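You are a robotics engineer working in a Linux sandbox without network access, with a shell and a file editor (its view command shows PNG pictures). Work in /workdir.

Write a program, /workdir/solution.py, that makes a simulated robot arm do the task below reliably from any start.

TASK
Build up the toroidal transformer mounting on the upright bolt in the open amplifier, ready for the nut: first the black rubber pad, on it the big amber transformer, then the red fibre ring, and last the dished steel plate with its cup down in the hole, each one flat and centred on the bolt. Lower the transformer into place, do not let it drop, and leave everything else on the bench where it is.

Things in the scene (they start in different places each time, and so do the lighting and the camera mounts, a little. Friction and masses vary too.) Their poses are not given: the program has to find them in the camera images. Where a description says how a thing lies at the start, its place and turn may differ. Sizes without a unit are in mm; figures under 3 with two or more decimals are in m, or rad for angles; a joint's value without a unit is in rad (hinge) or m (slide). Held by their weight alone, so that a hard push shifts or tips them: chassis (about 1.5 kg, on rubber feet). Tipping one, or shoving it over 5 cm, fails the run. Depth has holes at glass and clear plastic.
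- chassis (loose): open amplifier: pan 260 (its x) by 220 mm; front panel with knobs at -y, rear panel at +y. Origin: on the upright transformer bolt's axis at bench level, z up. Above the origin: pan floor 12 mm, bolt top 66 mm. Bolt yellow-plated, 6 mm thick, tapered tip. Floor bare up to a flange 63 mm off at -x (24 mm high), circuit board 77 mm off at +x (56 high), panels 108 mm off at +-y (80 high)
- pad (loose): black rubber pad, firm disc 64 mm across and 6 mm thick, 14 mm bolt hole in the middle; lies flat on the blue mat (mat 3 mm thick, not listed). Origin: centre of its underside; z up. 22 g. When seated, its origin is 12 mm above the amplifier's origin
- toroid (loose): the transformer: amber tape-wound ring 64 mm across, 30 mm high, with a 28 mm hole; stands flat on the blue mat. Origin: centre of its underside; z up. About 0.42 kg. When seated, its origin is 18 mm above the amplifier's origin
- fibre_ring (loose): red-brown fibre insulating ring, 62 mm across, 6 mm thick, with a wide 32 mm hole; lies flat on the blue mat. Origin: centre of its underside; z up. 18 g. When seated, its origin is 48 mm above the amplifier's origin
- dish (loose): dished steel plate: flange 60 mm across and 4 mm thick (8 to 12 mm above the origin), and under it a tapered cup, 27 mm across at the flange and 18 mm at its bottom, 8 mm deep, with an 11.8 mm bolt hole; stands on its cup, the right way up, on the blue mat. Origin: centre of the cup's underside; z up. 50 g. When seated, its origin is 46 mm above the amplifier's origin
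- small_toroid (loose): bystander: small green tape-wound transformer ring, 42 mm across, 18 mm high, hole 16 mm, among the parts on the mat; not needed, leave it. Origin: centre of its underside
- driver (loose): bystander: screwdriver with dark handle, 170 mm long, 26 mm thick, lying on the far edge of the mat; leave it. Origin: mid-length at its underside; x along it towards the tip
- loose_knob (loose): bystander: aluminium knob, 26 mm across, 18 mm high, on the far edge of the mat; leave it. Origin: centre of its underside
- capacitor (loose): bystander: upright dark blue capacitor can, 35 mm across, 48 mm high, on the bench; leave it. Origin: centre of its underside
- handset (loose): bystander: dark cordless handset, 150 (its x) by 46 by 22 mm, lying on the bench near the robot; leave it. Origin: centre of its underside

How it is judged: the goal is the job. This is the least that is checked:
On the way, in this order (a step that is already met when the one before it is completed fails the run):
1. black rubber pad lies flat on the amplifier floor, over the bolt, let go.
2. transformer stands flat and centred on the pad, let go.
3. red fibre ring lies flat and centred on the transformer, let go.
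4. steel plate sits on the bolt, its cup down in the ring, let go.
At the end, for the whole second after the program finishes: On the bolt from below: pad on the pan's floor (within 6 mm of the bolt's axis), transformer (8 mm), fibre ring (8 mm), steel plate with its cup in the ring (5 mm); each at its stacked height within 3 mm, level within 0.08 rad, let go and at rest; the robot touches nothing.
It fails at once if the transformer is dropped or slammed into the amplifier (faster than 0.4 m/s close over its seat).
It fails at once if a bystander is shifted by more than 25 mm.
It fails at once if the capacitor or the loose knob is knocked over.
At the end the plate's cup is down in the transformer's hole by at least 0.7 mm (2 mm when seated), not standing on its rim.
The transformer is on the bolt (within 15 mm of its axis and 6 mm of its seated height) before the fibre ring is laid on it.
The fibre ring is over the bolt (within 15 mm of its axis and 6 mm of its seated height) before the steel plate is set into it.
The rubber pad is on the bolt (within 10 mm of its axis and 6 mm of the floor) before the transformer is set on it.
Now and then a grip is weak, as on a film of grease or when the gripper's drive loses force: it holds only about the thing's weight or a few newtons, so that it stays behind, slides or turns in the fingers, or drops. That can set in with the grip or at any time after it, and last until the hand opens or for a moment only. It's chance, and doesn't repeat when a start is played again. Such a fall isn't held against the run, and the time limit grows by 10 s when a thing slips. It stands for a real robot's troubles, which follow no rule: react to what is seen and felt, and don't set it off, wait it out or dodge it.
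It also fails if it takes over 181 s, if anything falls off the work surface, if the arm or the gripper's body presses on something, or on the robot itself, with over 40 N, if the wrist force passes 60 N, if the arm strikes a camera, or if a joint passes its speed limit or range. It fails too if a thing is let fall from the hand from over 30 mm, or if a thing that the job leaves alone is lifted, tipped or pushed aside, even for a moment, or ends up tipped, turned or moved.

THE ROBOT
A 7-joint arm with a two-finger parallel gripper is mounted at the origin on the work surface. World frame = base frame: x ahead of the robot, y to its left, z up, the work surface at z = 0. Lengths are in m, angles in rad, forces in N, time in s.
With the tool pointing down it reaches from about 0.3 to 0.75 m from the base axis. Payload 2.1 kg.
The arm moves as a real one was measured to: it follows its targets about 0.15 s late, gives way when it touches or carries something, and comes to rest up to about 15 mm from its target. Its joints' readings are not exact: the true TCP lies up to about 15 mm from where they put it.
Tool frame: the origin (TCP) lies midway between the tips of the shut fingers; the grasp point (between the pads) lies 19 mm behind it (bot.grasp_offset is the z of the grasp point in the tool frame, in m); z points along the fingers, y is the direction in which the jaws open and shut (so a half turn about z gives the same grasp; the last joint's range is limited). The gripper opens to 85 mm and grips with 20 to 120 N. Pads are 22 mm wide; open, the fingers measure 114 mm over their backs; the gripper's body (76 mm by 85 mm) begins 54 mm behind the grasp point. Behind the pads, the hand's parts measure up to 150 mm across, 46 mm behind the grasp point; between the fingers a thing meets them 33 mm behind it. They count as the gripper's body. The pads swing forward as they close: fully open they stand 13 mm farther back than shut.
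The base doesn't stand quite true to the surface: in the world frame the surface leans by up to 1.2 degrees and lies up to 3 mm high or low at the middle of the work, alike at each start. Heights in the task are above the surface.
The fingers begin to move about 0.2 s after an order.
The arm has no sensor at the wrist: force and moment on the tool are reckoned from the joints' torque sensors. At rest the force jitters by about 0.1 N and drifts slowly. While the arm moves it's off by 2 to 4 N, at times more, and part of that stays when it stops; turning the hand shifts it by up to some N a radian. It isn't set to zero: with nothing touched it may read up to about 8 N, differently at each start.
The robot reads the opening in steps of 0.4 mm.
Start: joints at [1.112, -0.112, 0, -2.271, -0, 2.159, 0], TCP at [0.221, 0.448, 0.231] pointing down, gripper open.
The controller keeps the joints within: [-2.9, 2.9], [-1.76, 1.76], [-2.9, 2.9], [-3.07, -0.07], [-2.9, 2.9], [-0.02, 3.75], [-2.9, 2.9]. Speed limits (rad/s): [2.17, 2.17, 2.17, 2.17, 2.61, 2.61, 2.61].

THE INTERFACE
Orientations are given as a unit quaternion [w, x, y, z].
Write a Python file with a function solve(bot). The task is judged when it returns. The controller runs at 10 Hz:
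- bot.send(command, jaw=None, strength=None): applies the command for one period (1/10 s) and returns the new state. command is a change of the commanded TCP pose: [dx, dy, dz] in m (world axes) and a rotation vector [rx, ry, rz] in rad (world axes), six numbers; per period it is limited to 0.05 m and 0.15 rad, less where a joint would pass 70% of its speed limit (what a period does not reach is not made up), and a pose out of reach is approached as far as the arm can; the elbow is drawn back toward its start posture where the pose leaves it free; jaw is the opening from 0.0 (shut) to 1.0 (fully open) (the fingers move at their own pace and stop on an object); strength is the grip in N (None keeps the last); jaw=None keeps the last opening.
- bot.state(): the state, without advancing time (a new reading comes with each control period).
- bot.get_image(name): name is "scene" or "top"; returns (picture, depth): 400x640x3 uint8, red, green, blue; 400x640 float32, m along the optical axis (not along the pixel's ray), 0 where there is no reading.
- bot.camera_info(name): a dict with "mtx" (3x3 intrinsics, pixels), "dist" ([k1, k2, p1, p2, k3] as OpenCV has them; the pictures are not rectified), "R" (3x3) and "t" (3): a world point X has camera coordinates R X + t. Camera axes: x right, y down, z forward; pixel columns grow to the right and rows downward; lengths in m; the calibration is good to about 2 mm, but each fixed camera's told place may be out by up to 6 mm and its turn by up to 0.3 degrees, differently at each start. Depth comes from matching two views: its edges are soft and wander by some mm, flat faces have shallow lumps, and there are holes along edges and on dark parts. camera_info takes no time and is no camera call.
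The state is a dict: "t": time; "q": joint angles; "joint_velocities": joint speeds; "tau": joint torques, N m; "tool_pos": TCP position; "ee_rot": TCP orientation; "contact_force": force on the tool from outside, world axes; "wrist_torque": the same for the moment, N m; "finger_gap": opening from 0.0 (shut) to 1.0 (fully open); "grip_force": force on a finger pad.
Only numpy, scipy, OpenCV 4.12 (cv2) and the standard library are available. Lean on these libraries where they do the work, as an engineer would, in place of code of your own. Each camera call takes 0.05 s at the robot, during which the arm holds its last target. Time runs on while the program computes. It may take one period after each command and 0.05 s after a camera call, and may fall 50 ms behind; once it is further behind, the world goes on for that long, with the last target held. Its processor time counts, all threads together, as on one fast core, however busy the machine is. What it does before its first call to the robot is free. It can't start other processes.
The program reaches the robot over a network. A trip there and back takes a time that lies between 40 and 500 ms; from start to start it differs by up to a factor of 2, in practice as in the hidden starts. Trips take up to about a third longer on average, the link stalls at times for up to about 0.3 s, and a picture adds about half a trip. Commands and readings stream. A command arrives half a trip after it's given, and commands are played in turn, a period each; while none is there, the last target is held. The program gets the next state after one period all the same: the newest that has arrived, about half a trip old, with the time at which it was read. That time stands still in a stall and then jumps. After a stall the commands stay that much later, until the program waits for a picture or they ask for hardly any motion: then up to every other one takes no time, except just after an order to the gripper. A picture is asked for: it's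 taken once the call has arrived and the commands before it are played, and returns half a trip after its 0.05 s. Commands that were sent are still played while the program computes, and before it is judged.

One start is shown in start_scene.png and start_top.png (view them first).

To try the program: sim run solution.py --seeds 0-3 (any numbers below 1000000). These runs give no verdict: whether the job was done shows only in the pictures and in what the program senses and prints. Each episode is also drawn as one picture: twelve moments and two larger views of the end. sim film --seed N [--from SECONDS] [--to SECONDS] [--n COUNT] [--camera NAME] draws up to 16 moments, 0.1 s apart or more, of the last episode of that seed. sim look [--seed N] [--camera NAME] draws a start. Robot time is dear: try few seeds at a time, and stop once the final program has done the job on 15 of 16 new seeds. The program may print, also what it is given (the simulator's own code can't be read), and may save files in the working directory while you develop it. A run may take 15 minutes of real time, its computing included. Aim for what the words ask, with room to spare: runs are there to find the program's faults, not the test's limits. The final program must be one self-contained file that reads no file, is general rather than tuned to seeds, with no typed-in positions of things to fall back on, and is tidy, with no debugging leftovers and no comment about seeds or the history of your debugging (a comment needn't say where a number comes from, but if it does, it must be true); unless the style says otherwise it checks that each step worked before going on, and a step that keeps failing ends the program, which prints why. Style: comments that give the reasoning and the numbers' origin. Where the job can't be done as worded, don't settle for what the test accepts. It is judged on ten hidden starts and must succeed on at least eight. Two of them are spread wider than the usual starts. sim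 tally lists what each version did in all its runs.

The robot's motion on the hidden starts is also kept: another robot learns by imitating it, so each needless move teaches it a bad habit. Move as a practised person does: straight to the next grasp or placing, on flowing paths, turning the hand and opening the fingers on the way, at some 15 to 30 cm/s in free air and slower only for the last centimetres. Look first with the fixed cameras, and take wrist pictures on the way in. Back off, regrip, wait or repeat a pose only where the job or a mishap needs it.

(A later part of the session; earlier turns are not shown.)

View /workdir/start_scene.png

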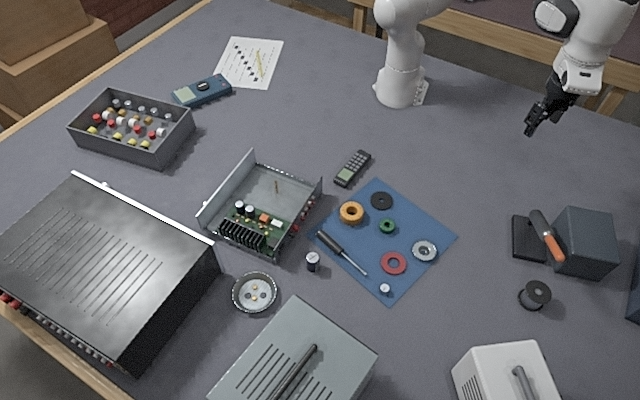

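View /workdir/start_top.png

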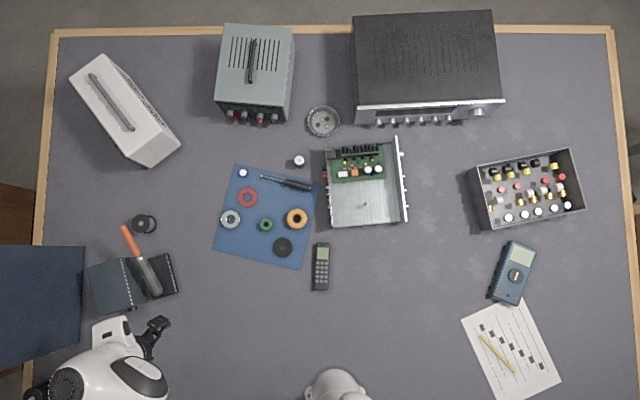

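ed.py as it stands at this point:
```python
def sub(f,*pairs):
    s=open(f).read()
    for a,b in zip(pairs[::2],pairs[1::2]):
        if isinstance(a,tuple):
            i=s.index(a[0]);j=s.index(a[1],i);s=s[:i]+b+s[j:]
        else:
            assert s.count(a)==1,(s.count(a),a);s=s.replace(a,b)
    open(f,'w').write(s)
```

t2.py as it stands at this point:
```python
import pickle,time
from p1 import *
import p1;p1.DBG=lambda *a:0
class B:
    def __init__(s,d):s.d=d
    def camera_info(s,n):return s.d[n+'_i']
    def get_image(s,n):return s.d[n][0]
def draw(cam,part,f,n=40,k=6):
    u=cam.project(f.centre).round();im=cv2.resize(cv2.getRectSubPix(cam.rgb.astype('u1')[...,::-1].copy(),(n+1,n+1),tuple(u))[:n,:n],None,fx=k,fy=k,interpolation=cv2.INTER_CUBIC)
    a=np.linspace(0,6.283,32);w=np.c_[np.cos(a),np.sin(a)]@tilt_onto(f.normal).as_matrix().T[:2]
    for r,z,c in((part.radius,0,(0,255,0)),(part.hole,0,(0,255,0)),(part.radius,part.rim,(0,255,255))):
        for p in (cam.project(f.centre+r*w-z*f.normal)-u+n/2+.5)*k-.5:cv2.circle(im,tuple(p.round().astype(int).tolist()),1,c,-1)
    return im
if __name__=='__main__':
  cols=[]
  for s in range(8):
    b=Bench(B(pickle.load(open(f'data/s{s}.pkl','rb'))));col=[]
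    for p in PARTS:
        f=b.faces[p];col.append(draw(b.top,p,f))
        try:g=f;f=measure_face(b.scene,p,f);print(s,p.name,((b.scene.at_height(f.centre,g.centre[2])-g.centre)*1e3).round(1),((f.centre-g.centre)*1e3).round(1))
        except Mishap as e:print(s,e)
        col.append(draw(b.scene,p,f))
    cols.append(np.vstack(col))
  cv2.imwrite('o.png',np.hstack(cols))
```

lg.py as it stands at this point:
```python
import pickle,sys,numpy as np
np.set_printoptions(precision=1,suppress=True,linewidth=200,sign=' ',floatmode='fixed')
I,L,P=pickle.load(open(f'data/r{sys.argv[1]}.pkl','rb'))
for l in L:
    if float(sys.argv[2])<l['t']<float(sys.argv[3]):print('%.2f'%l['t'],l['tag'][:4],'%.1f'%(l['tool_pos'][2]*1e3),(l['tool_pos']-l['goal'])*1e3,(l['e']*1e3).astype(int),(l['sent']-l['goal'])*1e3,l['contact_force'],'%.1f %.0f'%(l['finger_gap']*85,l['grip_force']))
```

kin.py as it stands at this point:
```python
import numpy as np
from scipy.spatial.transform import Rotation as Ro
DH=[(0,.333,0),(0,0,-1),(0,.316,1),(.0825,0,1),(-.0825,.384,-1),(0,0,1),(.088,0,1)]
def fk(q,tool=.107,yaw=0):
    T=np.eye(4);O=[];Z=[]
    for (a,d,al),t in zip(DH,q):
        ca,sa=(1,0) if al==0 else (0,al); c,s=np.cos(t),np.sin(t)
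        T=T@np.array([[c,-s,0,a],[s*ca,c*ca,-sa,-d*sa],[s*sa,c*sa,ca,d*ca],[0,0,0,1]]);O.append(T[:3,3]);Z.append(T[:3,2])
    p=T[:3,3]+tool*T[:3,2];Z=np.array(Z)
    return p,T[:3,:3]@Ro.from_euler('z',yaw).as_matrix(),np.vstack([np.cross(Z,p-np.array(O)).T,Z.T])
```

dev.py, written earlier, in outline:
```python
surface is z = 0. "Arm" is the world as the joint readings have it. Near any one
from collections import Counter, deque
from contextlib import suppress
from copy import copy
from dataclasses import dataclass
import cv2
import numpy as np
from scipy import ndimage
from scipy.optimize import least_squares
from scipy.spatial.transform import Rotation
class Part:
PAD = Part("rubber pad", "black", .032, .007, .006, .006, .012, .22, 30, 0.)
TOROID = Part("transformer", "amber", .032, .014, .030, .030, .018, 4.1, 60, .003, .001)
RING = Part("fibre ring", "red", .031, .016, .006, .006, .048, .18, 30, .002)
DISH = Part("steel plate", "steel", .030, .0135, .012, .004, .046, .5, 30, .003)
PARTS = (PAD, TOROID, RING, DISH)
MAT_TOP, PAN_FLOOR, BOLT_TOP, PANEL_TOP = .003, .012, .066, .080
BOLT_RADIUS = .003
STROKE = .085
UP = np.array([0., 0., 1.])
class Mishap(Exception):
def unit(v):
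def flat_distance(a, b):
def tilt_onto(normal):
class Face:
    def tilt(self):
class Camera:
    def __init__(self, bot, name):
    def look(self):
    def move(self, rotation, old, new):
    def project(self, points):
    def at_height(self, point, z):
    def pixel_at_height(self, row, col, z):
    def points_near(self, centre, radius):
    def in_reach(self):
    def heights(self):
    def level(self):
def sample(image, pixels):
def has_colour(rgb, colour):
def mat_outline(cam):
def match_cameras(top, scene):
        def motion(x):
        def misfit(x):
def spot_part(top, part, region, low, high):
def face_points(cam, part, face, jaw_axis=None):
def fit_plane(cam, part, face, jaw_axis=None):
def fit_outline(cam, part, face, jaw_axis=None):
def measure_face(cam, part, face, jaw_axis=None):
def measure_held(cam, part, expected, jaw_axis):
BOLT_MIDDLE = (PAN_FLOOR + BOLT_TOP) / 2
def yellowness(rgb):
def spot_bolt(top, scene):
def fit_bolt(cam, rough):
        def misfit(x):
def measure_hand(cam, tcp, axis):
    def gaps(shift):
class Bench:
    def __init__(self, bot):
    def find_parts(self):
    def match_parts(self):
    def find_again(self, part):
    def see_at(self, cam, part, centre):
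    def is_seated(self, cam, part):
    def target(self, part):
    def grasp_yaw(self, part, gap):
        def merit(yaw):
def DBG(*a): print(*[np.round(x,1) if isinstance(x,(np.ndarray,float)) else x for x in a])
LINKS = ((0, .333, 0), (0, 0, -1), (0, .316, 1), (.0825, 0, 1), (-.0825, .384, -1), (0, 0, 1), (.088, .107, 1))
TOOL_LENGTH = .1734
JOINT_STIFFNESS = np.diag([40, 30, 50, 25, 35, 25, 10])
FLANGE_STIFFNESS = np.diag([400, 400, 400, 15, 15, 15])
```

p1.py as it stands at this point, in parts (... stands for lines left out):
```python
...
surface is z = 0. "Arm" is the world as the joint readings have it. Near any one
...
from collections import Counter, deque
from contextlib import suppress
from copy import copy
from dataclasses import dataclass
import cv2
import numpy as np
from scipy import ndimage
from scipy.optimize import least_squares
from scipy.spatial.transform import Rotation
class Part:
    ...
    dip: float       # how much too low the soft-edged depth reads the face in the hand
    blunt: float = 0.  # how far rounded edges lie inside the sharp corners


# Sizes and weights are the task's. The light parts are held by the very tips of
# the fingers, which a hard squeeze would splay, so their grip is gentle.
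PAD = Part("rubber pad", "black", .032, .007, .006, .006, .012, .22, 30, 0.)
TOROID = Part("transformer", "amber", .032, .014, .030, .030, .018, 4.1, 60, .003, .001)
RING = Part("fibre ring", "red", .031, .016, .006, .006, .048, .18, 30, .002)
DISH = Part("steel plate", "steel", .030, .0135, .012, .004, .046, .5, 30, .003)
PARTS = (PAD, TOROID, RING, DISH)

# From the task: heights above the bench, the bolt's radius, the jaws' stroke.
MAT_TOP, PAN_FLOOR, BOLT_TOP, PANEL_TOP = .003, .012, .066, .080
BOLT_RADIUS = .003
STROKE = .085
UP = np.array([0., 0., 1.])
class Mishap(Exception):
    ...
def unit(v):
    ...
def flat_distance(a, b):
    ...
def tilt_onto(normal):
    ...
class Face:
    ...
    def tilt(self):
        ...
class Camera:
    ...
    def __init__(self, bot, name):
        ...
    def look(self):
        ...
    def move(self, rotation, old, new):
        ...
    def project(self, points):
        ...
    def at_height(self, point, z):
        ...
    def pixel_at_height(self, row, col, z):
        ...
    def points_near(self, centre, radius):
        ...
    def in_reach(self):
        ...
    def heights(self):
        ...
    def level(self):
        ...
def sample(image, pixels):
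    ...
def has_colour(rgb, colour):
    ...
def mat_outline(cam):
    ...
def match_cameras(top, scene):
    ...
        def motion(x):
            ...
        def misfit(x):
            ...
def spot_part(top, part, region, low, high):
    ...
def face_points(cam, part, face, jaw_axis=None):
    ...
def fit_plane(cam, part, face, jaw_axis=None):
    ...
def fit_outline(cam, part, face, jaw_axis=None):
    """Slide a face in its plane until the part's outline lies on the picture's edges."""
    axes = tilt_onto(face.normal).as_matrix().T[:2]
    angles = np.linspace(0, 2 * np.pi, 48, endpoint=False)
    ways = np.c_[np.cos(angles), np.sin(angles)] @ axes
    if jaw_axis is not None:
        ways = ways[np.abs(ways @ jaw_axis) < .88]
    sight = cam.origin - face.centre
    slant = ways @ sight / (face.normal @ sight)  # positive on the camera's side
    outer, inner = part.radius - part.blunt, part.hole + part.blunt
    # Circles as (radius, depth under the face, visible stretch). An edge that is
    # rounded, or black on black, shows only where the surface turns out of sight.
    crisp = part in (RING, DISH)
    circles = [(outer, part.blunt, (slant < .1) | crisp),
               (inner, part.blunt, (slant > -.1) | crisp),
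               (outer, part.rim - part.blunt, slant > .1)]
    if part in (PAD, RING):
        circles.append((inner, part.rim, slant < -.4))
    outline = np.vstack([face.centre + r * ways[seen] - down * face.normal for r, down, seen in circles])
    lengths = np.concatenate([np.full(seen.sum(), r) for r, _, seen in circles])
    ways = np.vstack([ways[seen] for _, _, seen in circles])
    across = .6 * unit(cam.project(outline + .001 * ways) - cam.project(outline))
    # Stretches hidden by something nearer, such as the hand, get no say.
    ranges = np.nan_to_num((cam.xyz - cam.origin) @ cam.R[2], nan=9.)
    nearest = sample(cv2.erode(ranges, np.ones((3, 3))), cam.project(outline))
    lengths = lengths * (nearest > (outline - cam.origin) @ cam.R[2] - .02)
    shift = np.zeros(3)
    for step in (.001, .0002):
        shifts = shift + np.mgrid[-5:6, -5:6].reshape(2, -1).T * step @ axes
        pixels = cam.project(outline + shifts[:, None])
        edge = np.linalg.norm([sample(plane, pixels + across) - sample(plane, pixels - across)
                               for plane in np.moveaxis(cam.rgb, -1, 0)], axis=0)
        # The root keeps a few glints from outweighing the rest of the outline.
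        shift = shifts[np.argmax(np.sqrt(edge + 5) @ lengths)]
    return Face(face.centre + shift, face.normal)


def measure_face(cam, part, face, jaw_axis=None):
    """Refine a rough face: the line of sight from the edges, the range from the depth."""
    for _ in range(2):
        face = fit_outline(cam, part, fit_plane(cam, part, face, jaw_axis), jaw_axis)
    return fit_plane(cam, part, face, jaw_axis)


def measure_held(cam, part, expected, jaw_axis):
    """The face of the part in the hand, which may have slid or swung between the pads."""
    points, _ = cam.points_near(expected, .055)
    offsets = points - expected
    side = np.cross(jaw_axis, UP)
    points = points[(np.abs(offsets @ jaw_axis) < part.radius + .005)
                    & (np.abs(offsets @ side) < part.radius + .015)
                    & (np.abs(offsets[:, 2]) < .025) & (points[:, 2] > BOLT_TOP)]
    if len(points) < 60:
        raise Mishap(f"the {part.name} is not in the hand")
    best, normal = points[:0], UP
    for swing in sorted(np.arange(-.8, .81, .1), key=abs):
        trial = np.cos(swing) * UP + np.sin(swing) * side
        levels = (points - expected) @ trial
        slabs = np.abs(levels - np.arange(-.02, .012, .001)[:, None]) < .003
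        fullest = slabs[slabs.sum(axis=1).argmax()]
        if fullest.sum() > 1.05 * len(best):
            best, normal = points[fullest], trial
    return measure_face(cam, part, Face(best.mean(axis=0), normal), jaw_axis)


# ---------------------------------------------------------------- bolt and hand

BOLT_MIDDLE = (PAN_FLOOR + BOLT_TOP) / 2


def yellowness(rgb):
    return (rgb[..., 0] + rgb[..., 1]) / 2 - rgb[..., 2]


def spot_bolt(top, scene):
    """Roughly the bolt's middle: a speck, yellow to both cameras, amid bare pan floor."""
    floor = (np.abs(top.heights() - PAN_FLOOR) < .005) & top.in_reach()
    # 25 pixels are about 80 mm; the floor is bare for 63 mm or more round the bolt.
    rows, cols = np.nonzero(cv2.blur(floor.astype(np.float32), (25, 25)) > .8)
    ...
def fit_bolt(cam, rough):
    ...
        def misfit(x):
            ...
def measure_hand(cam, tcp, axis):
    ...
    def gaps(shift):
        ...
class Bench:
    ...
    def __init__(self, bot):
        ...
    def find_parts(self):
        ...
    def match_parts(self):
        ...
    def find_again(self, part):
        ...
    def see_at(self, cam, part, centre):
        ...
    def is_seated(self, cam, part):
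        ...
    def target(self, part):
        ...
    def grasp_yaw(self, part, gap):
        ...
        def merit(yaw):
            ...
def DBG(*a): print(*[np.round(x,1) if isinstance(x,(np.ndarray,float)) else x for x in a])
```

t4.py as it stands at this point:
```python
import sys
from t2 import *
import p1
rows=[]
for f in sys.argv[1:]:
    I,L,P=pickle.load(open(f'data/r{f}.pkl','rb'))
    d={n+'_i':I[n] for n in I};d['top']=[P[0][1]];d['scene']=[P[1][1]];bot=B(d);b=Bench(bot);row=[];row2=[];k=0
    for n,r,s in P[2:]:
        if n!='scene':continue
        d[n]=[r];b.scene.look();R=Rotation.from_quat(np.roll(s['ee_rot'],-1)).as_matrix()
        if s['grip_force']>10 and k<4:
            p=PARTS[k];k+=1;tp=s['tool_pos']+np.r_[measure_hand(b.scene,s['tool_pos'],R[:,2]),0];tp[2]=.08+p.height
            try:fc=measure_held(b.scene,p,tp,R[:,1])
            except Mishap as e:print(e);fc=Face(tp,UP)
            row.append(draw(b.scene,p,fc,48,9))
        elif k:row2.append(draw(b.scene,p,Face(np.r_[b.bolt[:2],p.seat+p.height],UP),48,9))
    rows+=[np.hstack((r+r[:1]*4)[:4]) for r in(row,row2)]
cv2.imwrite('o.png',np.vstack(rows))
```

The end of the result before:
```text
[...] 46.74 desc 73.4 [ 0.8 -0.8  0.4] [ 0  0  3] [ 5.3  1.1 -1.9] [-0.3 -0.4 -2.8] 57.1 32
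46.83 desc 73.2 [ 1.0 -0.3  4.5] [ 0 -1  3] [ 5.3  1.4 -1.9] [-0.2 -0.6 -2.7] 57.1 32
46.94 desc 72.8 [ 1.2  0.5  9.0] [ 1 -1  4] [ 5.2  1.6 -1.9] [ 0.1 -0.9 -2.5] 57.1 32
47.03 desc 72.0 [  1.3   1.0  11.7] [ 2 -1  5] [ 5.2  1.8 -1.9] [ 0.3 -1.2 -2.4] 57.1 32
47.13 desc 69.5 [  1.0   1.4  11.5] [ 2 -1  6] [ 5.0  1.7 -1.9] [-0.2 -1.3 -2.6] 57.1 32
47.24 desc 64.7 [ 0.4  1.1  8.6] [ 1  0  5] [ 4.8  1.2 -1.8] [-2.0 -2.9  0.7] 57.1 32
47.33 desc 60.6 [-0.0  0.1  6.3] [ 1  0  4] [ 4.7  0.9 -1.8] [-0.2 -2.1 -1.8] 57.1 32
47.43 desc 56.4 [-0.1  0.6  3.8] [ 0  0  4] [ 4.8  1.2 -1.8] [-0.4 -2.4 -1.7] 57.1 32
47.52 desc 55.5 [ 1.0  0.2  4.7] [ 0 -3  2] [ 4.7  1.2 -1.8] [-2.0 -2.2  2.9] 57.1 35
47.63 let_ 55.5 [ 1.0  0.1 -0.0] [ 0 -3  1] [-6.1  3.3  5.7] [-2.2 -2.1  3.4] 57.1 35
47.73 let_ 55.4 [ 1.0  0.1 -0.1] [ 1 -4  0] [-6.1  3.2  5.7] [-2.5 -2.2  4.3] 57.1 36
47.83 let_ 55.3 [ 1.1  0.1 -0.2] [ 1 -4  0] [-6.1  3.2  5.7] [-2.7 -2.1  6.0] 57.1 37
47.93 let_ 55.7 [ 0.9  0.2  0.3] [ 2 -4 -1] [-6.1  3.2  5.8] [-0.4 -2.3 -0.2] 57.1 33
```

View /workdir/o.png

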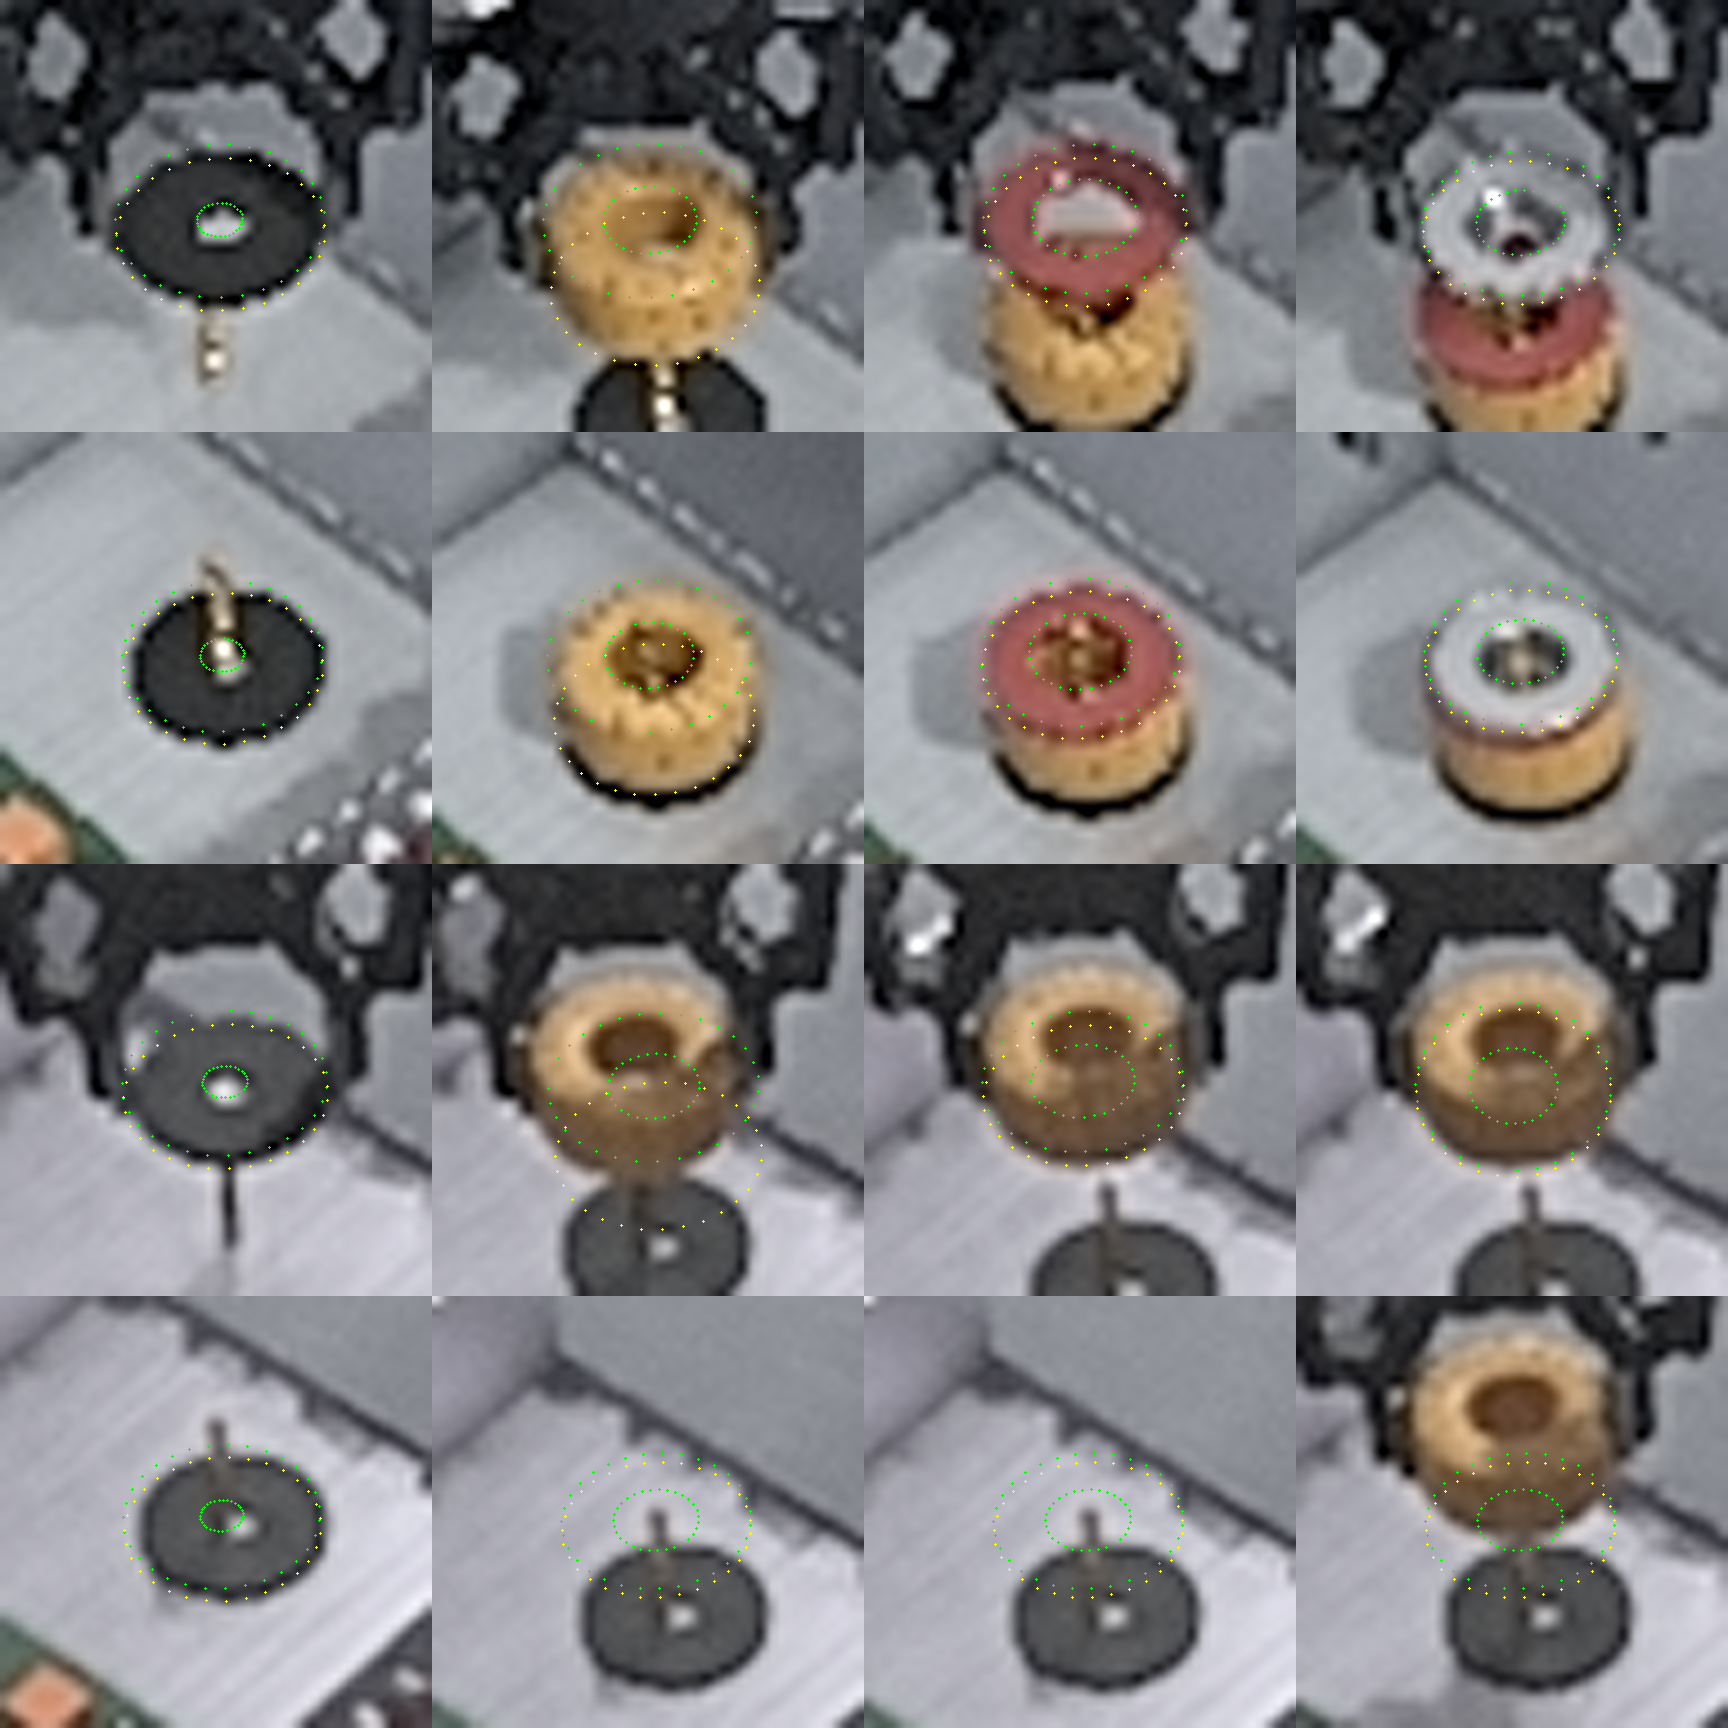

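```bash
cd /workdir; cat > e6.py <<'E'
from ed import sub
sub('p1.py',
('def measure_held','# ---------------------------------------------------------------- bolt'),'''def measure_held(cam, part, expected, jaw_axis):
    """The face of the part in the hand, which may have slid or swung between the pads.

    The jaws centre it along their axis. The other three freedoms are searched for
    the pose that puts most depth points on its face and outer wall.
    """
    points, _ = cam.points_near(expected, .055)
    side = unit(np.cross(jaw_axis, UP))
    x, y, z = np.float32(np.array([side, jaw_axis, UP]) @ (points - expected).T)
    near = (np.abs(x) < .05) & (np.abs(y) < part.radius - .006) & (np.abs(z + .008) < .035)
    x, y, z = x[near], y[near], z[near]
    slides = np.float32(np.mgrid[-.012:.0121:.003, -.024:.0101:.002].reshape(2, -1))
    dx, dz = x - slides[0, :, None], z - slides[1, :, None]
    best, face = 40, None
    for swing in np.arange(-.75, .76, .15, dtype=np.float32):
        cos, sin = np.cos(swing), np.sin(swing)
        radius, above = np.hypot(cos * dx - sin * dz, y), sin * dx + cos * dz
        on_face = (np.abs(above) < .003) & (radius < part.radius) & (radius > part.hole)
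        on_wall = (np.abs(radius - part.radius + .002) < .003) & (above < 0) & (above > -part.rim)
        # Other things being equal, it has stayed as it was gripped.
        support = (on_face | on_wall).sum(axis=1) * (1 - .2 * abs(swing) - 8 * np.hypot(*slides))
        if support.max() > best:
            best = support.max()
            face = Face(expected + slides[:, support.argmax()] @ (side, UP), cos * UP + sin * side)
    if face is None:
        raise Mishap(f"the {part.name} is not in the hand")
    return measure_face(cam, part, face, jaw_axis)


''')
E
python3 e6.py; cat > t6.py <<'E'
import sys
from t2 import *
np.set_printoptions(precision=1,suppress=True,linewidth=200,sign=' ',floatmode='fixed')
rows=[]
for f in sys.argv[1:]:
    I,L,P=pickle.load(open(f'data/r{f}.pkl','rb'))
    d={n+'_i':I[n] for n in I};d['top']=[P[0][1]];d['scene']=[P[1][1]];bot=B(d);b=Bench(bot);print(f,b.bolt*1e3,b.view_yaw)
    V=lambda v:Rotation.from_rotvec(-UP*b.view_yaw).apply(np.r_[v[:2],0])[:2]*1e3
    rel=[i for i in range(1,len(L)) if L[i]['tag']=='let_go' and L[i-1]['tag']!='let_go' and flat_distance(L[i]['tool_pos'],b.bolt)<.03]
    S=[p for p in P if p[0]=='scene'];row=[]
    for p,i in zip(PARTS,rel):
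        l=L[i];n,r,s=[q for q in S if q[2]['t']<l['t']][-1]
        nx=[q for q in L if q['t']>s['t']][0];pv=[q for q in L if q['t']<s['t']][-1]
        d[n]=[r];b.scene.look();R=Rotation.from_quat(np.roll(s['ee_rot'],-1)).as_matrix()
        z=s['tool_pos'][2]-l['tool_pos'][2]+p.seat+p.height+(p is DISH)*.004
        h=measure_hand(b.scene,s['tool_pos']-.005*UP,R[:,2]);t=time.process_time()
        fc=measure_held(b.scene,p,np.r_[s['tool_pos'][:2]+h,z],R[:,1]);t=time.process_time()-t;c=b.scene.at_height(fc.centre,z);row.append(draw(b.scene,p,fc,40,6))
        d[n]=[[q for q in S if q[2]['t']>l['t']][0][1]];b.scene.look();g=b.see_at(b.scene,p,np.r_[b.bolt[:2],p.seat+p.height]) or Face(b.bolt,UP);row.append(draw(b.scene,p,g,40,6))
        print(p.name[:6],'hand',V(h),'held',V(c-s['tool_pos']),'dz %.1f'%((fc.centre[2]-z)*1e3),'placed',V(g.centre-l['tool_pos']),'vs bolt',V(g.centre-b.bolt),'| moved before',V(s['tool_pos']-pv['tool_pos']),'after',V(nx['tool_pos']-s['tool_pos']),'%.2f %.2f'%(s['t']-pv['t'],t))
    rows.append(np.hstack((row*8)[:8]))
cv2.imwrite('o.png',np.vstack(rows))
E
python3 t6.py 278326 167488 590732 201021 390954;python3 lg.py 390954 10 14.3
```

View /workdir/o.png

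```text
278326 [ 443.8 -217.0   39.0] 0.689856061077493
rubber hand [-1.3  2.9] held [-0.9  6.2] dz 0.8 placed [-1.7  8.2] vs bolt [-1.6  0.3] | moved before [ 2.8 -3.9] after [-0.7  0.1] 0.27 0.02
transf hand [-2.2  4.0] held [ 2.2  8.1] dz -3.3 placed [-0.7  8.0] vs bolt [ 1.5 -2.0] | moved before [ 3.9 -3.3] after [-0.3 -0.2] 0.28 0.02
fibre  hand [-2.5  1.9] held [-0.5  6.7] dz -1.8 placed [ 1.0  9.2] vs bolt [ 0.3  2.6] | moved before [ 7.8 -2.4] after [-0.1 -0.0] 0.44 0.02
steel  hand [-1.4  1.9] held [ 3.2  7.5] dz -1.6 placed [ 4.8  5.6] vs bolt [ 1.1 -2.4] | moved before [ 3.4 -2.5] after [ 0.1  0.1] 0.35 0.02
167488 [ 571.5  328.1   39.0] 0.11170023177933709
rubber hand [-0.3  0.2] held [-1.4  3.4] dz -1.6 placed [-0.4  2.4] vs bolt [ 3.2  0.0] | moved before [ 1.1 -0.5] after [ 0.4 -0.1] 0.29 0.02
transf hand [-0.1  0.5] held [-1.5  3.0] dz -2.1 placed [-3.5  3.1] vs bolt [-5.7 -0.8] | moved before [ 1.9 -0.8] after [-0.2 -0.5] 0.28 0.02
fibre  hand [-0.5  1.0] held [-4.5  4.1] dz -2.6 placed [-6.9  2.5] vs bolt [-0.7 -1.1] | moved before [ 1.8 -0.5] after [ 0.0 -0.2] 0.28 0.03
steel  hand [ 0.3  0.6] held [-7.2  4.7] dz -3.2 placed [-10.9   2.9] vs bolt [-1.3 -1.1] | moved before [ 1.3 -1.5] after [-0.4 -0.4] 0.36 0.02
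590732 [486.6 -96.6  39.0] 0.6549490700845497
rubber hand [-4.3  7.2] held [-3.7 10.7] dz -0.9 placed [-2.9 12.9] vs bolt [ 2.2  1.6] | moved before [ 5.4  1.7] after [-0.3 -0.2] 0.51 0.02
transf hand [-4.5  6.2] held [-3.7 10.0] dz -1.0 placed [  6.3  11.8] vs bolt [ 7.2  1.5] | moved before [ 4.3  1.2] after [ 0.6  0.6] 0.42 0.02
fibre  hand [-3.6  6.8] held [-3.9 11.5] dz -0.9 placed [-4.0 13.5] vs bolt [ 2.4  0.2] | moved before [ 4.0  3.2] after [-0.2 -0.2] 0.55 0.02
steel  hand [-4.2  6.0] held [-2.1 12.4] dz -0.8 placed [  0.1  14.2] vs bolt [ 3.3  2.3] | moved before [ 1.2  0.6] after [-0.0 -0.0] 0.44 0.02
201021 [ 416.8  270.4   39.0] 0.16730477164617702
rubber hand [-2.3 -1.5] held [-7.1  1.4] dz 0.6 placed [-6.2 -0.5] vs bolt [ 0.5 -1.9] | moved before [ 1.2 -1.4] after [ 0.0 -0.1] 0.30 0.02
transf hand [-2.9 -1.9] held [-5.6  1.2] dz -1.2 placed [-5.9  0.1] vs bolt [-1.9 -0.3] | moved before [ 1.0 -0.7] after [ 0.1 -0.3] 0.28 0.02
fibre  hand [-2.3 -2.3] held [-4.8  1.9] dz -0.2 placed [-6.7 -0.2] vs bolt [-1.8 -1.1] | moved before [ 1.1 -1.7] after [-0.0 -0.1] 0.25 0.02
steel  hand [-2.6 -1.7] held [-6.0  2.1] dz -1.1 placed [-6.7  0.2] vs bolt [-1.7 -1.5] | moved before [ 1.3 -1.1] after [-0.0 -0.0] 0.30 0.02
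390954 [ 476.7 -120.0   39.0] 0.6300475808768325
rubber hand [-6.9  2.7] held [-7.6  5.7] dz -1.0 placed [-4.4  9.1] vs bolt [ 2.3  3.5] | moved before [ 6.4  2.0] after [ 0.1  0.1] 0.43 0.02
transf hand [-5.8  2.5] held [-6.8  7.6] dz -1.1 placed [-4.7  9.3] vs bolt [ 0.4  0.9] | moved before [ 1.3  0.9] after [-0.0  0.1] 0.43 0.02
fibre  hand [-5.6  2.8] held [-5.2  6.0] dz -2.1 placed [-4.2 10.2] vs bolt [ 0.7  2.7] | moved before [ 6.0  2.4] after [-0.5 -0.3] 0.53 0.02
steel  hand [-4.2  3.3] held [-2.2 10.6] dz -4.9 placed [-4.4 10.2] vs bolt [-0.3 -0.0] | moved before [ 0.6  1.3] after [-0.1 -0.1] 0.58 0.02
10.51 desc 80.3 [ 0.6  1.5  1.2] [ 2 -2  6] [ 4.7  0.6  0.4] [-3.2  0.2 -0.1] 61.0 33
10.60 desc 80.3 [-0.9  0.8  3.0] [ 2 -2  6] [ 6.5 -0.0 -0.2] [-3.2  0.4 -0.2] 61.0 33
10.68 desc 80.3 [-1.4  0.4  4.3] [ 2 -2  5] [ 8.1 -0.7 -0.7] [-3.2  0.5 -0.2] 61.0 33
10.78 desc 80.3 [-1.4  0.5  5.3] [ 2 -2  5] [ 8.9 -1.5 -1.0] [-3.2  0.4 -0.2] 61.0 33
10.93 desc 78.9 [-1.6  1.2  4.7] [ 3  0  5] [ 8.7 -2.2 -0.9] [-3.1  1.3 -0.1] 61.0 33
11.03 desc 77.4 [-1.1  1.6  3.7] [ 3  1  5] [ 8.4 -3.1 -0.9] [-2.9  0.9  0.2] 61.0 33
11.12 desc 75.4 [ 0.4  1.3  2.2] [ 2 -1  4] [ 8.2 -4.1 -0.9] [-3.2  1.3  0.2] 61.0 33
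11.22 desc 73.6 [ 1.4  1.0  2.8] [ 1 -4  3] [ 8.1 -4.2 -0.9] [-3.2  1.2  0.4] 61.0 33
11.30 desc 72.4 [ 1.7  0.7  6.1] [ 0 -5  2] [ 7.8 -3.5 -1.0] [-3.3  1.6  0.2] 61.0 33
11.39 desc 71.9 [  1.9   0.5  11.5] [ 1 -5  1] [ 7.4 -2.3 -1.2] [-3.3  1.8  0.5] 61.0 33
11.47 desc 71.8 [  1.9   0.3  17.4] [ 1 -6  1] [ 6.6 -2.3 -1.3] [-3.3  1.7  0.7] 61.0 33
11.61 desc 71.0 [ 1.8 -0.3 22.7] [ 0 -6  0] [ 5.8 -2.2 -1.4] [-3.1  1.9  0.6] 61.0 33
11.72 desc 68.2 [ 1.7 -0.4 25.8] [ 0 -5  0] [ 4.9 -2.1 -1.6] [-1.9  1.6  0.6] 61.0 33
11.82 desc 62.5 [ 1.4 -0.6 26.2] [ 0 -3  0] [ 4.0 -2.0 -1.8] [-1.7  1.4  0.5] 61.0 33
11.93 desc 55.6 [ 0.9 -0.9 25.3] [ 0 -1  0] [ 3.1 -1.9 -2.1] [-1.6  0.7  0.1] 61.0 33
12.02 desc 49.1 [ 0.4 -1.1 23.1] [ 0  0  0] [ 2.8 -1.9 -2.2] [-1.5  0.9 -0.4] 61.0 33
12.12 desc 42.5 [ 0.0 -1.1 19.5] [-1  1  0] [ 2.6 -1.8 -2.2] [-1.1  1.1 -1.0] 61.0 33
12.21 desc 36.9 [-0.4 -1.2 16.0] [-1  1  0] [ 2.5 -1.8 -2.2] [-1.4  1.7 -0.6] 61.0 33
12.30 desc 31.4 [-0.9 -1.2 12.3] [-1  2  0] [ 2.5 -1.9 -2.3] [-1.0  1.0 -0.4] 61.0 33
12.43 desc 24.4 [-1.7 -1.3  7.1] [-2  2  0] [ 2.7 -2.0 -2.3] [-1.8  1.8 -0.3] 61.0 33
12.52 desc 20.6 [-1.8 -1.3  5.1] [-2  2  0] [ 3.6 -2.3 -2.3] [-1.4  1.8 -0.6] 61.0 33
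12.63 desc 17.7 [-1.9 -1.3  4.0] [-2  1  0] [ 4.9 -2.6 -2.2] [-1.9  1.8 -0.0] 61.0 33
12.71 desc 16.6 [-1.8 -1.2  4.7] [-1  1  0] [ 6.4 -2.9 -2.2] [-2.1  1.5  0.3] 61.0 33
12.83 desc 15.0 [-1.7 -1.2  4.9] [-1  0 -1] [ 7.6 -3.0 -2.2] [-1.8  1.1  0.1] 61.0 33
12.91 desc 13.9 [-1.7 -1.2  5.6] [ 0  0 -1] [ 7.7 -2.9 -2.2] [-2.3  1.2  0.0] 61.0 33
12.97 desc 13.1 [-1.6 -1.2  6.6] [ 0 -1 -1] [ 7.9 -2.8 -2.2] [-4.0  1.3  6.6] 61.0 33
13.13 let_ 13.0 [-1.6 -1.2 -0.1] [ 1 -1 -2] [-3.2 -0.1  5.9] [-4.6  1.4  5.7] 61.0 34
13.22 let_ 13.0 [-1.5 -1.2 -0.1] [ 1 -1 -2] [-3.2 -0.1  5.9] [-5.3  1.4  7.4] 61.0 34
13.32 let_ 12.9 [-1.6 -1.1 -0.2] [ 2 -1 -2] [-3.2 -0.1  5.9] [-5.6  1.5  9.1] 61.0 35
13.43 let_ 12.9 [-1.5 -1.2 -0.2] [ 3 -2 -2] [-3.2 -0.1  5.9] [-6.4  2.0  9.8] 61.0 36
13.53 let_ 13.3 [-1.5 -1.1  0.2] [ 3 -1 -2] [-3.2 -0.1  5.9] [-2.7  1.2  0.7] 61.0 33
13.59 let_ 13.4 [-1.3 -0.9  0.3] [ 3 -1 -2] [-3.2 -0.1  5.9] [-2.4  1.3  0.5] 61.0 33
13.72 let_ 13.5 [-1.1 -0.3  0.4] [ 4 -1 -1] [-3.2 -0.1  5.9] [-2.3  1.7  0.3] 74.6 0
13.82 trav 13.5 [-1.0  0.1 -3.7] [ 4 -1  0] [-3.2 -0.8  6.0] [-2.1  1.4  0.1] 79.9 0
13.93 trav 13.5 [ -0.9   0.2 -14.5] [ 4 -1  0] [-4.4 -0.7  6.0] [-2.0  1.5  0.1] 79.9 0
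14.02 trav 13.4 [ -0.9   0.3 -30.0] [ 4 -1  0] [-6.4 -0.2  6.0] [-1.9  1.4  0.2] 79.9 0
14.10 trav 13.4 [ -0.6  -0.8 -48.0] [ 5 -1  0] [-6.7 -0.2  6.0] [-2.1  1.4  0.1] 79.9 0
14.21 trav 14.2 [  1.4  -7.6 -65.7] [ 3 -1  8] [-6.6 -0.1  6.0] [-2.0  1.6 -0.8] 79.9 0
```

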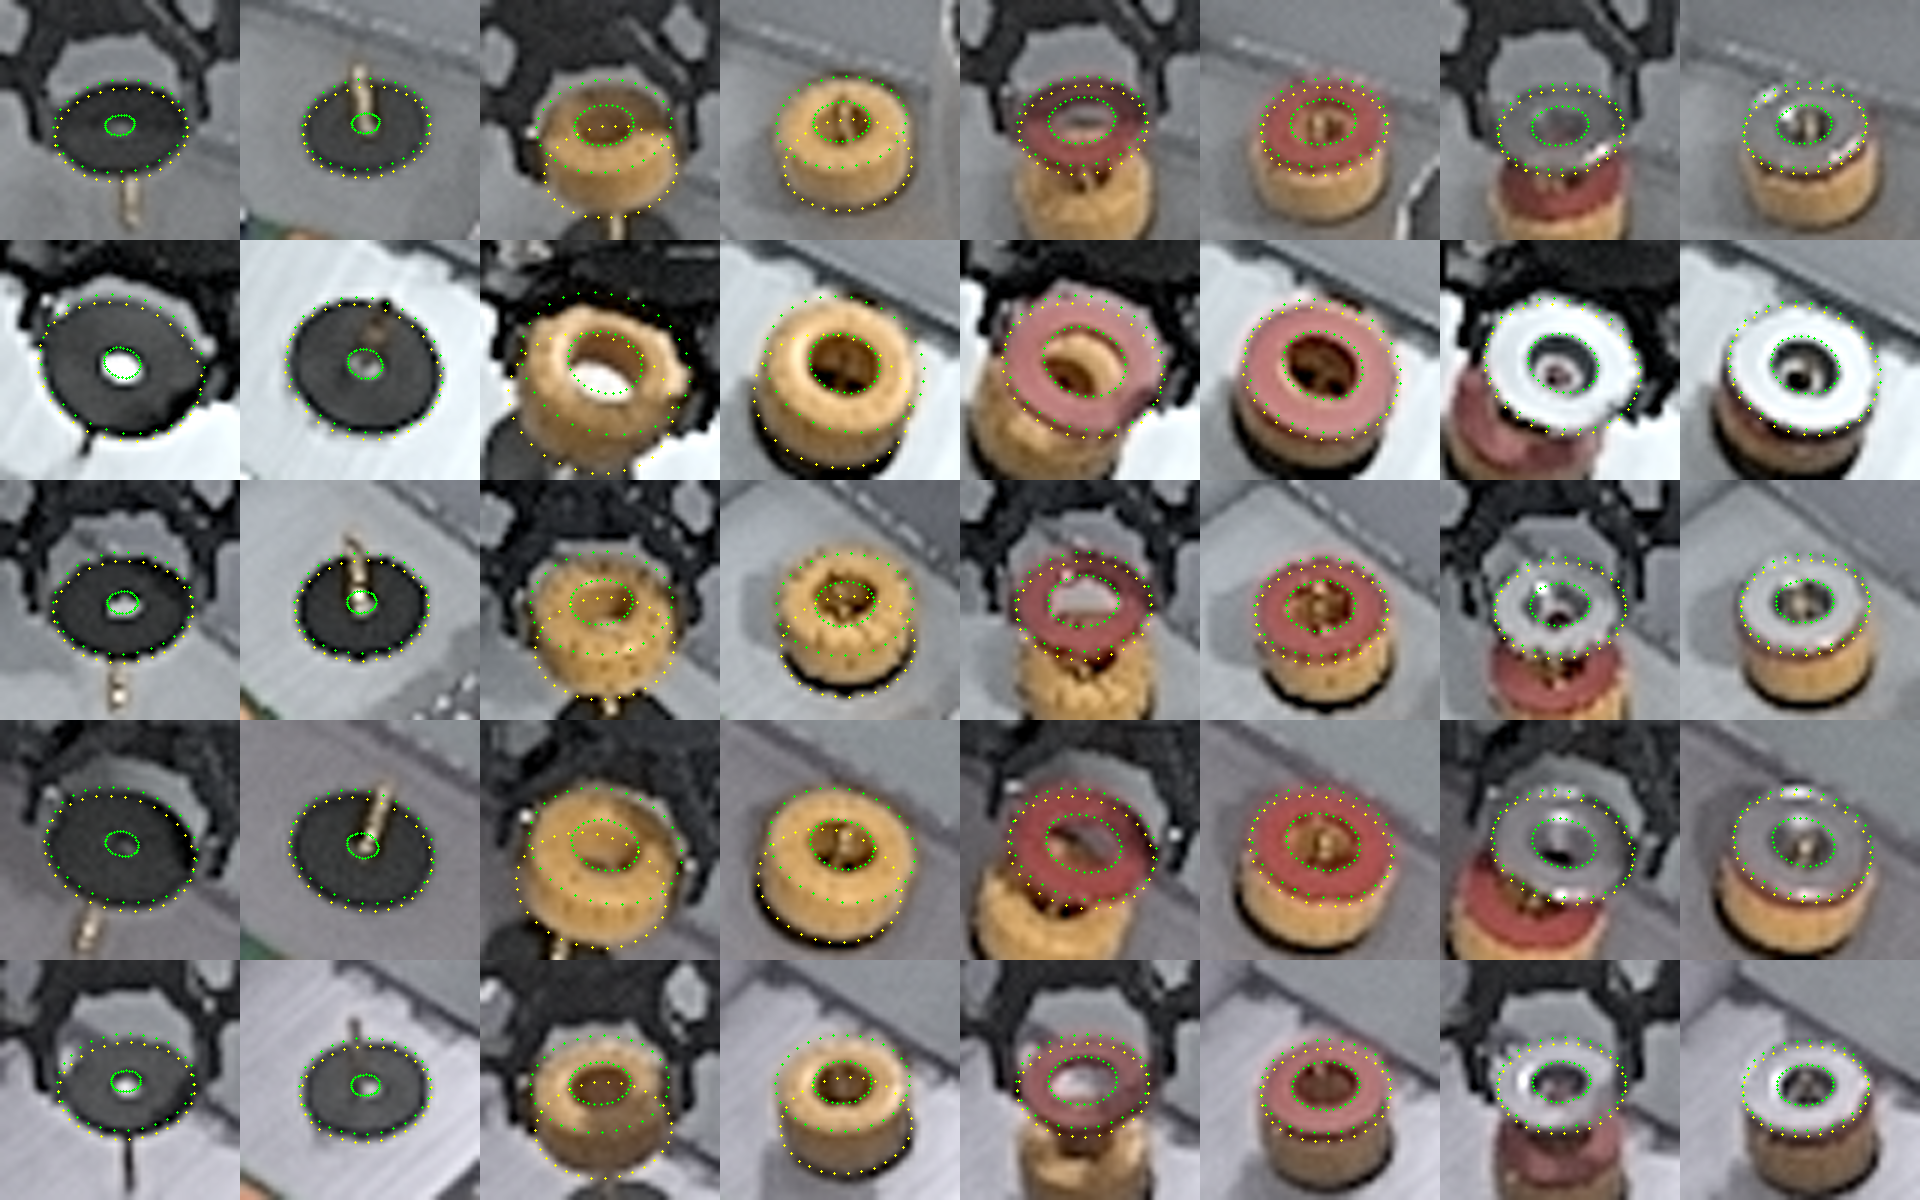

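```bash
cd /workdir; cat > t7.py <<'E'
import sys
from t2 import *
from kin import fk
from dev import tip_setback
np.set_printoptions(precision=1,suppress=True,linewidth=200,sign=' ',floatmode='fixed')
O=[]  # run,kind,q,tool length,direction,value
fs=sys.argv[1:]
for k,f in enumerate(fs):
    I,L,P=pickle.load(open(f'data/r{f}.pkl','rb'))
    d={n+'_i':I[n] for n in I};d['top']=[P[0][1]];d['scene']=[P[1][1]];bot=B(d);b=Bench(bot)
    S=[p for p in P if p[0]=='scene'];lat=np.array([-np.sin(b.view_yaw),np.cos(b.view_yaw),0])
    for n,r,s in S[1:]:
        d[n]=[r];b.scene.look();R=Rotation.from_quat(np.roll(s['ee_rot'],-1)).as_matrix()
        h=measure_hand(b.scene,s['tool_pos']-.006*UP,R[:,2]);c=fk(s['q'],.06)[0][:2]+h
        for a in(0,1):O.append((k,'neck',s['q'],.06,np.eye(3)[a],c[a]))
    rel=[i for i in range(1,len(L)) if L[i]['tag']=='let_go' and L[i-1]['tag']!='let_go' and flat_distance(L[i]['tool_pos'],b.bolt)<.03]
    for p,i in zip(PARTS[:3],rel):
        l=L[i];n,r,s=[q for q in S if q[2]['t']<l['t']][-1]
        d[n]=[r];b.scene.look();R=Rotation.from_quat(np.roll(s['ee_rot'],-1)).as_matrix()
        z=s['tool_pos'][2]-l['tool_pos'][2]+p.seat+p.height;h=measure_hand(b.scene,s['tool_pos']-.005*UP,R[:,2])
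        c=measure_held(b.scene,p,np.r_[s['tool_pos'][:2]+h,z]+.003*lat,R[:,1]).centre;O.append((k,'held',s['q'],.275,lat,c@lat))
        d[n]=[[q for q in S if q[2]['t']>l['t']][0][1]];b.scene.look();g=b.see_at(b.scene,p,np.r_[b.bolt[:2],p.seat+p.height])
        if g:O.append((k,'placed',l['q'],.275,lat,g.centre@lat))
        if p is PAD:O.append((k,'z',l['q'],.2804-.0075+.001,UP,.012))
    for i in range(1,len(L)):
        if L[i]['tag']=='pick' and L[i-1]['tag']!='pick' and L[i]['grip_force']>.8:O.append((k,'z',L[i]['q'],.2804-tip_setback(L[i]['finger_gap']*.085),UP,.003))
pickle.dump(O,open('O.pkl','wb'))
def res(x,O,use):
    out=[]
    for k,kind,q,tl,dr,v in O:
        p=fk(q+use*x[:7]/1e3,tl)[0];c=x[10+3*k:13+3*k]/1e3;m=np.array([.5,0,0])
        p=p+np.cross([x[7]/1e3,x[8]/1e3,c[2]],p-m)+[c[0],c[1],x[9]/1e3];out.append((p@dr-v)*1e3)
    return np.array(out)
pr=np.r_[[8]*7,8,8,2,[4]*3*len(fs)]
for use,OO in [(0,O),(1,O)]+[(1,[o for o in O if o[0]==k]) for k in range(len(fs))]:
    x=least_squares(lambda x:np.r_[res(x,OO,use),x/pr*.8],np.zeros(len(pr))).x;r=res(x,OO,use)
    print(x[:7],x[7:10],{k:round(float(np.sqrt(np.mean(r[[o[1]==k for o in OO]]**2))),2) for k in('neck','held','placed','z')},x[10:] if OO is O else '')
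E
python3 t7.py 278326 167488 590732 201021 390954
```

```text
[ 0.0  0.0  0.0  0.0  0.0  0.0  0.0] [ 7.0 14.5 -6.6] {'neck': 1.01, 'held': 0.87, 'placed': 1.66, 'z': 1.29} [ -7.2   3.5  -3.8  -2.7   2.2   6.7 -11.9   5.3  -2.3  -5.0   1.0   6.5 -11.1   1.8   4.0]
[ 2.8 10.0  2.6 -2.9 23.4 -5.4 -0.0] [ 5.4 -6.8 -0.1] {'neck': 0.71, 'held': 1.04, 'placed': 1.0, 'z': 0.45} [ 0.7  0.4 -4.4  5.1 -0.5  2.2 -3.6  2.8 -2.6  2.7 -0.8  2.4 -2.9 -0.6  2.3]
[ 2.3  8.7 -2.8 -1.4  5.1 -7.3 -0.0] [ 6.9 -1.9 -0.8] {'neck': 0.62, 'held': 0.84, 'placed': 0.81, 'z': 0.17} 
[ 2.6  8.5  3.4 -0.1 13.2  4.0  0.0] [ 3.3 -5.0 -2.6] {'neck': 0.63, 'held': 0.59, 'placed': 0.4, 'z': 0.35} 
[ 0.4 11.4  1.5 -1.8  3.5 -4.3 -0.0] [ 6.5  1.8  0.0] {'neck': 0.54, 'held': 0.71, 'placed': 1.04, 'z': 0.03} 
[ 3.2  5.4  2.7 -7.4 15.5  5.3 -0.0] [ 4.7 -4.2 -1.8] {'neck': 0.56, 'held': 0.85, 'placed': 0.45, 'z': 0.41} 
[ 2.9  9.4  2.8 -3.3  8.5 -9.5  0.0] [ 6.5 -8.1 -0.1] {'neck': 0.96, 'held': 1.53, 'placed': 1.48, 'z': 0.23}
```

```bash
cd /workdir; cat > t8.py <<'E'
import pickle
from kin import *
from scipy.optimize import least_squares
np.set_printoptions(precision=1,suppress=True,linewidth=200)
O=pickle.load(open('O.pkl','rb'));n=O[-1][0]+1
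def res(x):
    out=[]
    for k,kind,q,tl,dr,v in O:
        p=fk(q+x[:7]/1e3,tl)[0];c=x[12+3*k:15+3*k]/1e3
        p=p+np.cross([x[7]/1e3,x[8]/1e3,c[2]],p-[.5,0,0])+[c[0],c[1],x[9]/1e3]
        if kind=='neck':a=np.r_[1.16,.39]-p[:2];a/=np.hypot(*a);p[:2]+=(x[10]*a+x[11]*np.r_[-a[1],a[0]])/1e3
        out.append((p@dr-v)*1e3)
    return np.array(out)
pr=np.r_[[10]*7,1,1,2,1.5,2,[4]*3*n];mu=np.zeros(len(pr));mu[7:9]=3.7,-4.6
w=np.array([2 if o[1]=='z' else 1 for o in O])
x=least_squares(lambda x:np.r_[res(x)*w,(x-mu)/pr*.8],mu).x;r=res(x)
print(x[:7],x[7:10],x[10:12],{k:round(float(np.sqrt(np.mean(r[[o[1]==k for o in O]]**2))),2) for k in('neck','held','placed','z')},x[12:])
E
python3 t8.py; cat > e7.py <<'E'
from ed import sub
sub('p1.py','''(slant > -.1) | crisp),
               (outer, part.rim - part.blunt, slant > .1)]
''','''(slant > -.1) | crisp)]
    # The transformer's foot is clear only in the air: the pad's edge can pass for it.
    if part is not TOROID or jaw_axis is not None:
        circles.append((outer, part.rim - part.blunt, slant > .1))
''')
E
python3 e7.py;python3 t6.py 278326 167488 590732 201021 390954 | grep transf;  sed -i 's/60, .003, .001)/60, .003, .0015)/' p1.py;python3 t6.py 278326 167488 590732 201021 390954 | grep transf
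```

```text
[ 4.9  7.5 -0.1 -4.9 20.  -3.6  0. ] [ 4.3 -5.1 -0.9] [-0.9 -0.7] {'neck': 0.71, 'held': 1.07, 'placed': 1.0, 'z': 0.38} [ 0.9  1.2 -4.   5.3  0.4  1.5 -3.2  3.7 -3.2  3.   0.   1.8 -2.5  0.2  1.8]
transf hand [-2.2  4.0] held [ 2.2  8.1] dz -3.3 placed [ 0.4  8.1] vs bolt [ 2.6 -1.9] | moved before [ 3.9 -3.3] after [-0.3 -0.2] 0.28 0.02
transf hand [-0.1  0.5] held [-1.5  3.0] dz -2.1 placed [-3.5  2.9] vs bolt [-5.7 -1.0] | moved before [ 1.9 -0.8] after [-0.2 -0.5] 0.28 0.02
transf hand [-4.5  6.2] held [-3.7 10.0] dz -1.0 placed [  0.9  12.3] vs bolt [ 1.7  1.9] | moved before [ 4.3  1.2] after [ 0.6  0.6] 0.42 0.02
transf hand [-2.9 -1.9] held [-5.6  1.2] dz -1.2 placed [-5.9  0.1] vs bolt [-1.9 -0.3] | moved before [ 1.0 -0.7] after [ 0.1 -0.3] 0.28 0.02
transf hand [-5.8  2.5] held [-6.8  7.6] dz -1.1 placed [-4.7  9.3] vs bolt [ 0.4  0.9] | moved before [ 1.3  0.9] after [-0.0  0.1] 0.43 0.02
transf hand [-2.2  4.0] held [ 1.9  8.4] dz -3.4 placed [-0.8  8.1] vs bolt [ 1.3 -1.9] | moved before [ 3.9 -3.3] after [-0.3 -0.2] 0.28 0.02
transf hand [-0.1  0.5] held [-0.9  2.9] dz -2.1 placed [-4.5  3.0] vs bolt [-6.7 -0.9] | moved before [ 1.9 -0.8] after [-0.2 -0.5] 0.28 0.02
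transf hand [-4.5  6.2] held [-2.5 11.1] dz -0.9 placed [-0.2 11.8] vs bolt [ 0.7  1.5] | moved before [ 4.3  1.2] after [ 0.6  0.6] 0.42 0.02
transf hand [-2.9 -1.9] held [-5.7  0.6] dz -1.2 placed [-7.2  0.1] vs bolt [-3.1 -0.3] | moved before [ 1.0 -0.7] after [ 0.1 -0.3] 0.28 0.02
transf hand [-5.8  2.5] held [-6.6  7.8] dz -1.1 placed [-6.1  9.5] vs bolt [-0.9  1.1] | moved before [ 1.3  0.9] after [-0.0  0.1] 0.43 0.02
```

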